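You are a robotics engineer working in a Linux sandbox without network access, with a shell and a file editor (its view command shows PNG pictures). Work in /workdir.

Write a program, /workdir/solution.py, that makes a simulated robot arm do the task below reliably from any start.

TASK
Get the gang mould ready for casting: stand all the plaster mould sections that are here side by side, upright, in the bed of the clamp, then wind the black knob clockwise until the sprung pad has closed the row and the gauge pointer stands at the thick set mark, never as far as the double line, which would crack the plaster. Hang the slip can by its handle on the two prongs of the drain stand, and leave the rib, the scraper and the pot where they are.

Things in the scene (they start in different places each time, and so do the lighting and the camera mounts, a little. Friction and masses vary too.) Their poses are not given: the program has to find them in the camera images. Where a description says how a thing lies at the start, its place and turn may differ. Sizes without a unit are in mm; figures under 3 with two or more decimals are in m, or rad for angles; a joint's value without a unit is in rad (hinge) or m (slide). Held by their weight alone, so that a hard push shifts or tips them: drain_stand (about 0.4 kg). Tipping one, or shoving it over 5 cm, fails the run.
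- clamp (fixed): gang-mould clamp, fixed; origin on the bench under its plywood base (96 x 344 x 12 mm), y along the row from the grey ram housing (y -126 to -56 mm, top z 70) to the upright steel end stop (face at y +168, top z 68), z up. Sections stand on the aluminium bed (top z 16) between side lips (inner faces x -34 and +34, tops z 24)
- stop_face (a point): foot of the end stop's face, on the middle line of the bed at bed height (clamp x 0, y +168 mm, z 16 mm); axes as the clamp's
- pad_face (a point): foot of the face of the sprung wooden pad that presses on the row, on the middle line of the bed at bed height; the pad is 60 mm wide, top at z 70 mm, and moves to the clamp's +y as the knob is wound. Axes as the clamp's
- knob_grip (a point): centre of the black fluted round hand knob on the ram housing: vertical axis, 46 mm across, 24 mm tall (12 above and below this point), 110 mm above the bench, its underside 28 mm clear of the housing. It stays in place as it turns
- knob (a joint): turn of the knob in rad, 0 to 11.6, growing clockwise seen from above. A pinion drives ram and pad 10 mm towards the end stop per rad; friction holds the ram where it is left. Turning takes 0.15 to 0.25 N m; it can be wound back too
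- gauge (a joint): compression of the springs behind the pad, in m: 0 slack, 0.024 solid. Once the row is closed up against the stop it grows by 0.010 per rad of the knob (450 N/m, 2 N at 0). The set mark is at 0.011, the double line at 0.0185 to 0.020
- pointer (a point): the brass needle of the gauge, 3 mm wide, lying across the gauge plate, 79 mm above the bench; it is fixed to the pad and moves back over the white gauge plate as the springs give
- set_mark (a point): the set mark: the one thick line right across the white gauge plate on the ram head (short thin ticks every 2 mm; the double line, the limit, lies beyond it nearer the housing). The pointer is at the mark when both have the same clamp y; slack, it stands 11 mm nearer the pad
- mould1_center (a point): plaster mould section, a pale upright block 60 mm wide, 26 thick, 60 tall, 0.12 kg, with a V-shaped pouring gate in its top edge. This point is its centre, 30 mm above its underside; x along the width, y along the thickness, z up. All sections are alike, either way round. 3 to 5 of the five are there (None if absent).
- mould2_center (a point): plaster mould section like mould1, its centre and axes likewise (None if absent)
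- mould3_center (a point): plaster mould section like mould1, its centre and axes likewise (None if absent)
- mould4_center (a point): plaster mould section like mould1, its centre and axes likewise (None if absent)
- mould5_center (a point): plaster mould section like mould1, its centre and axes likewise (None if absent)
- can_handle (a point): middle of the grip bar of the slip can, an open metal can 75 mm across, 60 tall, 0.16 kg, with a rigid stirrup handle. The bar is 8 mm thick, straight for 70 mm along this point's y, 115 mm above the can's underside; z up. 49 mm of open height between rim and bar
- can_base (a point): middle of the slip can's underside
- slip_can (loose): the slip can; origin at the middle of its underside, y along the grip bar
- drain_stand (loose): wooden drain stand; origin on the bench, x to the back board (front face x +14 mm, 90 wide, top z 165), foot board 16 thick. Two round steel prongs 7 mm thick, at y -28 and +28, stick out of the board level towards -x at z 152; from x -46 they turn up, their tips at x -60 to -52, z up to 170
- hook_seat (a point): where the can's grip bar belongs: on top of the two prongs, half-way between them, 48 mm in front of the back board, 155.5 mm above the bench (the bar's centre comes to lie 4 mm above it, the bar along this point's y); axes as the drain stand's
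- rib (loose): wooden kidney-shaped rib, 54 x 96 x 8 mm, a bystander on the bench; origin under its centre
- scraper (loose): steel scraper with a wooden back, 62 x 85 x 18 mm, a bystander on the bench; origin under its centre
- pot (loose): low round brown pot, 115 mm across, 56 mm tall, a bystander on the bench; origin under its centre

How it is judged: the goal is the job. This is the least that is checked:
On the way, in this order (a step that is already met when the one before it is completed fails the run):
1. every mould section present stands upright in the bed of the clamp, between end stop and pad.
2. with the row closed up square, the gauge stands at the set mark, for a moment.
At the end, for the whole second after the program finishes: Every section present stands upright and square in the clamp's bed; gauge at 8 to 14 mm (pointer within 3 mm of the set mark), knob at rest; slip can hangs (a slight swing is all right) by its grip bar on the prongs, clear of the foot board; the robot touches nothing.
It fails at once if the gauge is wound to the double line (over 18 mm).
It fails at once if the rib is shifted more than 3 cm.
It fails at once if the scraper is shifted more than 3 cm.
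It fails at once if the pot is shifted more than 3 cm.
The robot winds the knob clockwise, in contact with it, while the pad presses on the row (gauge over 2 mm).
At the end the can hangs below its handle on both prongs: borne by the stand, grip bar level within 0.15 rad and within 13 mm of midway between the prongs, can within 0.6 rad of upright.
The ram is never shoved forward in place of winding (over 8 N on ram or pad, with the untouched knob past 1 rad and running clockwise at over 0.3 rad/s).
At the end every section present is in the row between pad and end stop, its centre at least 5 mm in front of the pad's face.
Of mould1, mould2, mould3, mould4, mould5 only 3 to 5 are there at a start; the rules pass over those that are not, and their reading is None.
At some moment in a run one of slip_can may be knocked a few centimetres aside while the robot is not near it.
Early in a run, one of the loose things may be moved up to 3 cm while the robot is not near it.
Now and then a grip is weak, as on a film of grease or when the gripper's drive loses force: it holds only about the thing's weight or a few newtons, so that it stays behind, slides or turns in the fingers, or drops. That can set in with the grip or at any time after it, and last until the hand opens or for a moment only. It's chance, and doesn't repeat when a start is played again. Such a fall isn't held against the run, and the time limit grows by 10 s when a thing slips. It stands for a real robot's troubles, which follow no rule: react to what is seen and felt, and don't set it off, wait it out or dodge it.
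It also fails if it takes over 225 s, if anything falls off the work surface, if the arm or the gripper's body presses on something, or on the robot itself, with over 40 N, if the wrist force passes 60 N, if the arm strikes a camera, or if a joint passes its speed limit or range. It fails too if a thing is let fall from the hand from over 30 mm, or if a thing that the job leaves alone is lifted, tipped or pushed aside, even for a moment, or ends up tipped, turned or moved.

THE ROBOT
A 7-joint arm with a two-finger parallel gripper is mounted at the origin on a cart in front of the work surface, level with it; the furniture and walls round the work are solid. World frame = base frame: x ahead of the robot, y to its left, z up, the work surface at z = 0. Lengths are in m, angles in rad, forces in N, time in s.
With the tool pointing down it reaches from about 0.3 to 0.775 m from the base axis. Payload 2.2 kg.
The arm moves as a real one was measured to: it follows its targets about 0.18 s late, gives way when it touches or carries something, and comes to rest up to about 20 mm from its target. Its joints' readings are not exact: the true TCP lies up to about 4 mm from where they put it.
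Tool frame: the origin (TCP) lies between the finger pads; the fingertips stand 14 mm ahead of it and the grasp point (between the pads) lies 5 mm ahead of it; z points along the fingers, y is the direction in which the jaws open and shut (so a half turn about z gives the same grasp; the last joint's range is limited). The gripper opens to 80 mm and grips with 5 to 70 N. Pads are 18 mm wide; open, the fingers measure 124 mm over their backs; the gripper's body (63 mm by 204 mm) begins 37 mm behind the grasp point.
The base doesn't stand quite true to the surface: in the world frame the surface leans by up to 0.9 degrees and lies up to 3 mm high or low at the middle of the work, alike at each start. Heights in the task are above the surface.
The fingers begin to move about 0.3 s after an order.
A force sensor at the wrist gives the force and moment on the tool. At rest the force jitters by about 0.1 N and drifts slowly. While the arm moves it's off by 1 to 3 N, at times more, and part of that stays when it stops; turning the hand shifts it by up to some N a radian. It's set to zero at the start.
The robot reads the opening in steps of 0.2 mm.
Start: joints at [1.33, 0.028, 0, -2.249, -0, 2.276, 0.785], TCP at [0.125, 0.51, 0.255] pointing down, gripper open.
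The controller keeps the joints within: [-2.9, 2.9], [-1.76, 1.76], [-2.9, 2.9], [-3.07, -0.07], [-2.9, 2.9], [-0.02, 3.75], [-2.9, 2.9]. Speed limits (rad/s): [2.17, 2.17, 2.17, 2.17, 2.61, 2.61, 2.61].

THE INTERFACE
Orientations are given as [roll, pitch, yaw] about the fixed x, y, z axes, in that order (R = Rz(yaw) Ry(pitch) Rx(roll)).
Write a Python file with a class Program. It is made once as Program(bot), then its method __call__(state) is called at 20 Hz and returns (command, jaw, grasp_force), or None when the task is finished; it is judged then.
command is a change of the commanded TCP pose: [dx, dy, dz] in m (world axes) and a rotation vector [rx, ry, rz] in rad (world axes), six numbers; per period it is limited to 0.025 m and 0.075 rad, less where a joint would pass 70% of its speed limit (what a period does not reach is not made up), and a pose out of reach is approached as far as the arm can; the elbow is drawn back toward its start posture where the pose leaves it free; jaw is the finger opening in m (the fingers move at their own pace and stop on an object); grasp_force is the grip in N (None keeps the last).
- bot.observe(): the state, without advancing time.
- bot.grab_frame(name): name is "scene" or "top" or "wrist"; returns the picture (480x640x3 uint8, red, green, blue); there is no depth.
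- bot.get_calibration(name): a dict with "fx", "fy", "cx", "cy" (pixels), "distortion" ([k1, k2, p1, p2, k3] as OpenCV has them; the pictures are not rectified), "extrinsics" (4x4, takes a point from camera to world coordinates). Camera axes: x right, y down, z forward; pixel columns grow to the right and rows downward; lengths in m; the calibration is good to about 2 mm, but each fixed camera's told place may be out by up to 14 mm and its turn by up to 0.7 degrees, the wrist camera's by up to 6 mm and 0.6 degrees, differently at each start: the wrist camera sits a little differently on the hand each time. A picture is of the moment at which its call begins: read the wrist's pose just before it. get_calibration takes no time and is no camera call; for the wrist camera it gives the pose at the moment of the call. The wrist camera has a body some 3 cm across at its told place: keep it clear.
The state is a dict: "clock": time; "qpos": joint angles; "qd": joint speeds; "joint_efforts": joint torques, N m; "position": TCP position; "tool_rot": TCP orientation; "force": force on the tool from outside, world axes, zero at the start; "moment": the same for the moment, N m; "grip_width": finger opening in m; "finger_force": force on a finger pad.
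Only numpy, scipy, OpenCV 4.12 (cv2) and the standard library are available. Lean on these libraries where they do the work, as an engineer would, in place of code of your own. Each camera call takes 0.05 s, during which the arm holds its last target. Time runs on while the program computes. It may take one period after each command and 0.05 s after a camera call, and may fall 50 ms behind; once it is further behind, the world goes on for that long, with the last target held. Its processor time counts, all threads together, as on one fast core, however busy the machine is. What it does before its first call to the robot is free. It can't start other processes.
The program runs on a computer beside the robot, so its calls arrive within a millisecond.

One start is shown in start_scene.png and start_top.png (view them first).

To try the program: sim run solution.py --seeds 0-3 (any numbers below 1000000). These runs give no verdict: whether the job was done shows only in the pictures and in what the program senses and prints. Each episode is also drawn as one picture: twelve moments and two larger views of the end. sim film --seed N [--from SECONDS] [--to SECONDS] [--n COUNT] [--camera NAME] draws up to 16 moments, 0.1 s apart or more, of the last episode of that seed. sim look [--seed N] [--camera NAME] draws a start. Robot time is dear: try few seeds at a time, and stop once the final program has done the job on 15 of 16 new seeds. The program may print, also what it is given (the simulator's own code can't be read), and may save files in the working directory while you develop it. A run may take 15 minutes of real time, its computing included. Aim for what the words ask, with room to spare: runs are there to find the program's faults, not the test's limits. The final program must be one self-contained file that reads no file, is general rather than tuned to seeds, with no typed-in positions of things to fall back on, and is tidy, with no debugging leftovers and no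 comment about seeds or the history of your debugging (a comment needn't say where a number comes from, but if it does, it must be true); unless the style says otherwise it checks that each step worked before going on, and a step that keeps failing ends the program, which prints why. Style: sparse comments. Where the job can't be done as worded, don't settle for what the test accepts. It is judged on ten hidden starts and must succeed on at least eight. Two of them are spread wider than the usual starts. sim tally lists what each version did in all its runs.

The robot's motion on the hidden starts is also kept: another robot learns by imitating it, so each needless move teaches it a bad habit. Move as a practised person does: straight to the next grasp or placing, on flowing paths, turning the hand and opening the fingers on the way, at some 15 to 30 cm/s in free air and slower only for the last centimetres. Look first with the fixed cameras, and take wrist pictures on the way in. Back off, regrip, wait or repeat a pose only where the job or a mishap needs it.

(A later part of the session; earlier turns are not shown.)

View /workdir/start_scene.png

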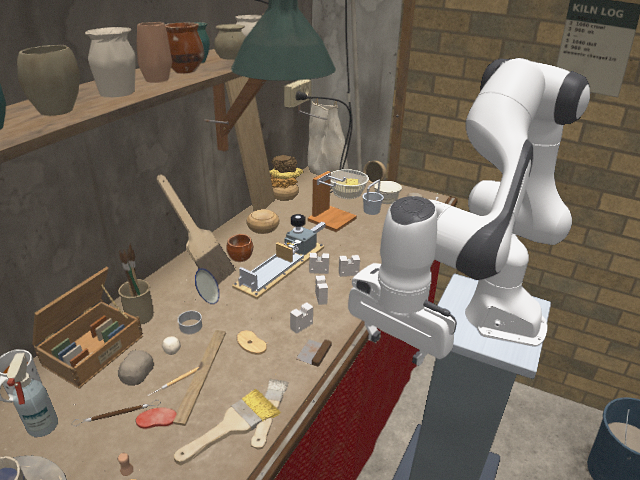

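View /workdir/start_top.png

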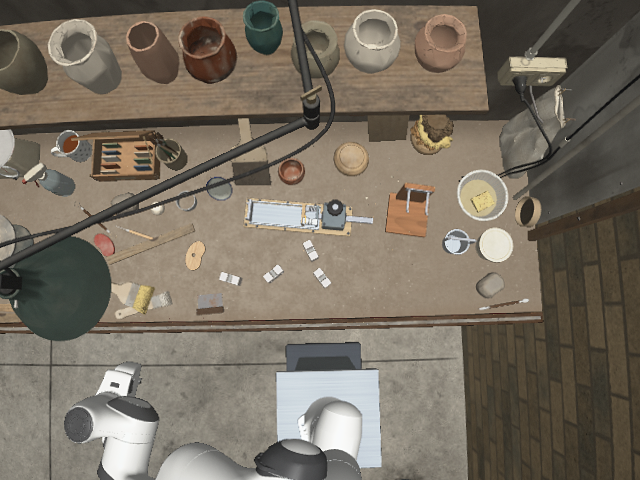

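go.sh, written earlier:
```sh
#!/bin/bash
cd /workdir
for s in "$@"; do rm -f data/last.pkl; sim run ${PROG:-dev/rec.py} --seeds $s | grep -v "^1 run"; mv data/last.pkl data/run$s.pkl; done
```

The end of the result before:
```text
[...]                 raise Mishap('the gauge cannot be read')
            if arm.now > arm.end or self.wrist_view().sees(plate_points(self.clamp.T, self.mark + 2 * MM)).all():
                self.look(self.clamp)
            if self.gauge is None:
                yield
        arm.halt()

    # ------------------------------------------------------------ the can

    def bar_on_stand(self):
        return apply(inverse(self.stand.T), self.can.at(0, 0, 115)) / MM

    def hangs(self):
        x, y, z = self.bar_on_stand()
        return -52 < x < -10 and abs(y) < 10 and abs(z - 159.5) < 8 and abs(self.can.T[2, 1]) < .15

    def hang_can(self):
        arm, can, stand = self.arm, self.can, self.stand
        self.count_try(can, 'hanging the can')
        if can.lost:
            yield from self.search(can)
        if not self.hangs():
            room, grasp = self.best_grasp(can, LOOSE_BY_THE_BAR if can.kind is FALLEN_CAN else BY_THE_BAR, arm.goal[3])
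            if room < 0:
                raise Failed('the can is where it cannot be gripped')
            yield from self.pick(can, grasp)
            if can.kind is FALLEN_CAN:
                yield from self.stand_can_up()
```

```bash
cd /workdir && wc -l solution.py && sed -n '1400,$p' solution.py; cat dev/go.sh; cat dev/rec.py; cat dev/show.py; sim tally | tail -40
```

```text
1469 solution.py
                yield from self.stand_can_up()
                return
            yield from self.draw_off_stand()
            yield from self.thread_handle()
            can.T, can.seen, can.freedom = arm.pose @ self.in_hand, arm.now, LEANING
            yield from self.release(.034)
        yield from self.until(arm.glide(lift(max(0, stand.at(0, 0, 215)[2] - arm.goal[2])), CLIMB).end - .1)
        seen = False
        while not seen and arm.now < arm.end + .8:
            yield
            seen = self.look(can)
        self.hung = seen and self.hangs()
        if not self.hung:
            can.lost = True
            raise Mishap('the can does not hang on the prongs')

    def stand_can_up(self):
        """Lift the fallen can by its loosely held bar so that it swings upright, and set it down."""
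        arm, can, self.load = self.arm, self.can, None
        level, points = Grasp((0, 0, 119), 8, heading(self.grasp.T)), self.obstacles(can, clutter=False)
        x = next((x for x in (10, 25, 40) if self.room(can.T @ pose(mm(x, 0, 0)) @ level.T, level, points) > 0), 55)
        for place, speed in ((mm(x + 28, 0, 10), .08), (mm(x, 0, 0), TOUCHDOWN)):
            yield from self.until(arm.glide(vector(can.T @ pose(place) @ level.T) - arm.goal, speed).end - .1)
        can.kind, can.T, can.lost = CAN_KIND, can.T @ pose(mm(x, 0, 0)), True
        yield from self.release(level.opening)
        yield from self.until(arm.now + .4)

    def draw_off_stand(self):
        """Take a can that has come to be on or under the prongs straight out along them."""
        x, y, z = self.bar_on_stand()
        if -100 < x < 14 and abs(y) < 75:
            yield from self.until(self.arm.glide(lift((185 - z if z > 148 else 6) * MM), .1).end - .2)
            yield from self.until(self.arm.glide(np.r_[self.stand.T[:3, 0] * (-110 - x) * MM, 0, 0, 0], .1).end)

    def thread_handle(self):
        """Bring the can in low over the foot board, then lift its bar over the prongs' tips and onto them."""
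        arm, stand = self.arm, self.stand

        def hand_for(x, z, turn):
            v = vector(stand.T @ pose(mm(x, 0, z - 115), (0, 0, turn)) @ inverse(self.gripped))
            legs = mm(0, 0, 95)
            v[:3] -= hand(v)[:3, :3] @ (apply(self.in_hand, legs) - apply(self.gripped, legs))
            return v

        def bar_at(x, z):
            return lambda: hand_for(x, z, way_round)

        def merit(turn):
            poses = [hand_for(x, z, turn) for x, z in ((-80, 147), (-33, 159.5))]
            fits = all(self.room(hand(v), self.grasp, apply(stand.T, STAND_ROOF)) > 0 for v in poses)
            return fits, -abs(poses[0][3] - arm.goal[3])

        way_round = max((0, np.pi), key=merit)
        low, before, over = bar_at(-80, 147), bar_at(-80, 185), bar_at(-33, 185)
        yield from self.fly(bar_at(-115, 147), stand, overlap=lambda: .4)
        yield from self.until(arm.glide(low() - arm.goal, .12).end - .4, stand, low)
        for retry in range(3):
            yield from self.until(arm.glide(lift(over()[2] - arm.goal[2]), .12).end - .3)
            if retry:
                yield from self.until(arm.glide(before() - arm.goal, .1).end + .3, stand, before)
            inwards, tips = arm.glide(over() - arm.goal, .08), stand.at(-55, 0, 165)
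            while arm.now < inwards.end - .35 and np.linalg.norm(stand.at(-55, 0, 165) - tips) < 10 * MM:
                if self.look(stand):
                    self.steer(over)
                yield
            if arm.now >= inwards.end - .35 and (yield from self.set_down(bar_at(-33, 159.5), stand)):
                return
            print(f'{arm.clock:.1f} s: the handle does not go onto the prongs')
            arm.halt()
        raise Failed('the handle keeps catching on the prongs')
#!/bin/bash
cd /workdir
for s in "$@"; do rm -f data/last.pkl; sim run ${PROG:-dev/rec.py} --seeds $s | grep -v "^1 run"; mv data/last.pkl data/run$s.pkl; done
import sys,os,pickle,time,traceback;sys.path.insert(0,'/workdir')
import numpy as np,cv2,zlib
import solution as S
P=None
def note(tag,view,a,ol=None):
    s=P
    if not hasattr(s,'clutter'): return
    s.notes.append(dict(t=s.arm.clock,ol=ol,tag=tag,im=s.bot.last,K=view.K,P=view.P,eye=view.eye,dist=view.distortion,open=np.packbits(view.open),a=a,pose=s.arm.pose,mount=s.mount,q=s.state['qpos'],clamp=s.clamp.T))
_refine,_gauge,_fs,_fc=S.refine,S.read_gauge,S.find_section,S.find_can
def refine(view,ol,*a):
    r=_refine(view,ol,*a);f=sys._getframe(1);tag={'locate':'locate','check_load':'held','look_from_above':'moved'}.get(f.f_code.co_name)
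    if tag: note(tag,view,[P.name(f.f_locals.get('thing',P.load)),*r],ol)
    return r
def gauge(view,T): r=_gauge(view,T);note('gauge',view,[r]);return r
def found(f):
    def g(view,*a): r=f(view,*a);note('search',view,[r and r[0].name+str(len(r[0].outline.points)),r and r[1],r and _refine(view,r[0].outline,r[1],S.STANDING,(2,))[1] or 0],r and r[0].outline);P.notes[-1]['args']=a;return r
    return g
S.refine,S.read_gauge,S.find_section,S.find_can=refine,gauge,found(_fs),found(_fc)
class Bot:
    def __init__(s,b): s.b=b;s.last=None
    def observe(s): return s.b.observe()
    def get_calibration(s,n): return s.b.get_calibration(n)
    def grab_frame(s,n): s.last=s.b.grab_frame(n);return s.last
class Program(S.Program):
    def __init__(s,bot):
        global P;P=s
        super().__init__(Bot(bot));s.log=[];s.notes=[];s.stack=''
    def name(s,t):
        for n in ('clamp','stand','can'):
            if t is getattr(s,n): return n
        return f's{s.sections.index(t)}'
    def fault(s,r): return r
    def __call__(s,st):
        t=time.process_time()
        try: r=super().__call__(st)
        except Exception: traceback.print_exc(file=sys.stdout);r=None
        g=s.steps;stack=[]
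        while g is not None and getattr(g,'gi_frame',None): stack.append(g.gi_frame.f_code.co_name);g=g.gi_yieldfrom or g.gi_frame.f_locals.get('steps')
        s.stack='/'.join(stack[2:])
        if r: r=s.fault(r)
        s.log.append(dict(st=s.state,pose=s.arm.pose,err=s.arm.error,plan=s.arm.planned(s.arm.now),jaw=s.jaw,stack=s.stack,cpu=time.process_time()-t,cmd=r and r[0]))
        if r is None:
            enc={}
            for n in s.notes:
                k=id(n['im'])
                if k not in enc: enc[k]=(n['im'],cv2.imencode('.jpg',n['im'],[cv2.IMWRITE_JPEG_QUALITY,95,cv2.IMWRITE_JPEG_SAMPLING_FACTOR,cv2.IMWRITE_JPEG_SAMPLING_FACTOR_444])[1])
                n['im']=enc[k][1];n['open']=zlib.compress(n['open'].tobytes(),1)
            pickle.dump((s.log,s.notes),open('/workdir/data/last.pkl','wb'))
        return r
import sys,pickle,zlib;sys.path.insert(0,'.');sys.path.insert(0,'dev')
from top import *
import solution as S
def mkview(n):
    v=View.__new__(View);v.cache={};v.K,v.P,v.eye,v.distortion=n['K'],n['P'],n['eye'],n['dist'];v.open=np.unpackbits(np.frombuffer(zlib.decompress(n['open']),np.uint8)).reshape(480,640);return v.develop(cv2.imdecode(n['im'],1))
def outl(name): return {'clamp':CLAMP,'stand':STAND,'can':CAN}.get(name,SECTION)
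def rv(T): return Rotation.from_matrix(T[:3,:3]).as_euler('xyz')
if __name__=='__main__':
    log,notes=pickle.load(open(f'data/run{sys.argv[1]}.pkl','rb'));mode=sys.argv[2]
    a,b=(float(sys.argv[3]),float(sys.argv[4])) if len(sys.argv)>4 else (0,999)
    if mode=='log':
        k=int(sys.argv[5]) if len(sys.argv)>5 else 1;prev=None
        for l in log[::k]:
            st=l['st']
            if a<=st['clock']<=b:
                v=np.linalg.norm(kinematics(st['qpos'])[1][:3]@st['qd'])
                print(f"{st['clock']:.2f}",l['pose'][:3,3]*1000,f"{heading(l['pose']):.2f} v{v*100:.0f}",l['err'][:3]*1000,'F',st['force'],f"Mz{st['moment'][2]:.2f} w{st['grip_width']*1000:.1f} f{st['finger_force']:.0f} cpu{l['cpu']*1000:.0f}",l['stack'])
    if mode=='phases':
        prev=None
        for l in log:
            if l['stack']!=prev: print(f"{l['st']['clock']:.2f}",l['stack'],l['err'][:3]*1000);prev=l['stack']
    if mode in('notes','pics'):
        ns=[n for n in notes if a<=n['t']<=b and (len(sys.argv)<6 or n['tag'] in sys.argv[5].split(','))]
        if mode=='notes':
          for n in ns:
            x=n['a']
            if len(x)==3 and x[1] is not None: print(f"{n['t']:.2f}",n['tag'],x[0],x[1][:3,3]*1000,rv(x[1])*1000,round(float(x[2]),2),'tcp',n['pose'][:3,3]*1000,(inverse(n['clamp'])@x[1])[:3,3]*1000 if n['tag']=='placed' else '')
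            else: print(f"{n['t']:.2f}",n['tag'],x[0] and np.array(x[0])*1000 if n['tag']=='gauge' else x)
        else:
            ims=[]
            for n in [ns[i] for i in sorted(set(np.linspace(0,len(ns)-1,12).astype(int)))]:
                x=n['a'];v=mkview(n);im=draw(v,[(n['ol'],x[1])] if len(x)==3 and x[1] is not None else [],1);im[v.open==0]=im[v.open==0]*.8+[40,0,0]
                cv2.putText(im,f"{n['t']:.2f} {n['tag']}",(5,20),0,.6,(0,255,255),2);ims.append(im)
            while len(ims)%3:ims.append(ims[0]*0)
            cv2.imwrite('dev/m.png',np.vstack([np.hstack(ims[i:i+3]) for i in range(0,len(ims),3)]))
versions 1-1: 24 runs
version 2, dev/probe1.py: 1 runs, on seeds 0; peak wrist force 1 N, highest fall 0 mm, largest shift of a thing to be left alone 0 mm
version 3, dev/probe2.py: 2 runs, on seeds 0,4; peak wrist force 4 N, highest fall 0 mm, largest shift of a thing to be left alone 0 mm
version 4, dev/probe3.py: 1 runs, on seeds 4; peak wrist force 6 N, highest fall 0 mm, largest shift of a thing to be left alone 0 mm
version 5, dev/rec.py: 1 runs, on seeds 4; peak wrist force 7 N, highest fall 0 mm, largest shift of a thing to be left alone 0 mm
version 6, dev/rec.py: 1 runs, on seeds 4; peak wrist force 14 N, highest fall 0 mm, largest shift of a thing to be left alone 0 mm
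version 7, dev/rec.py: 1 runs, on seeds 4; peak wrist force 16 N, highest fall 0 mm, largest shift of a thing to be left alone 0 mm
version 8, dev/rec.py: 4 runs, on seeds 2-3,10,21; peak wrist force 10 N, highest fall 0 mm, largest shift of a thing to be left alone 0 mm
version 9, dev/drop.py: 3 runs, on seeds 1,4; peak wrist force 23 N, highest fall 24 mm, largest shift of a thing to be left alone 0 mm
version 10, dev/drop.py: 3 runs, on seeds 7; peak wrist force 10 N, highest fall 42 mm, largest shift of a thing to be left alone 0 mm
version 11, dev/drop.py: 1 runs, on seeds 13; peak wrist force 7 N, highest fall 18 mm, largest shift of a thing to be left alone 0 mm
version 12, dev/drop.py: 1 runs, on seeds 13; peak wrist force 8 N, highest fall 23 mm, largest shift of a thing to be left alone 0 mm
version 13, dev/rec.py: 3 runs, on seeds 11,20,23; peak wrist force 9 N, highest fall 0 mm, largest shift of a thing to be left alone 0 mm
The program as it stands hasn't run.
```

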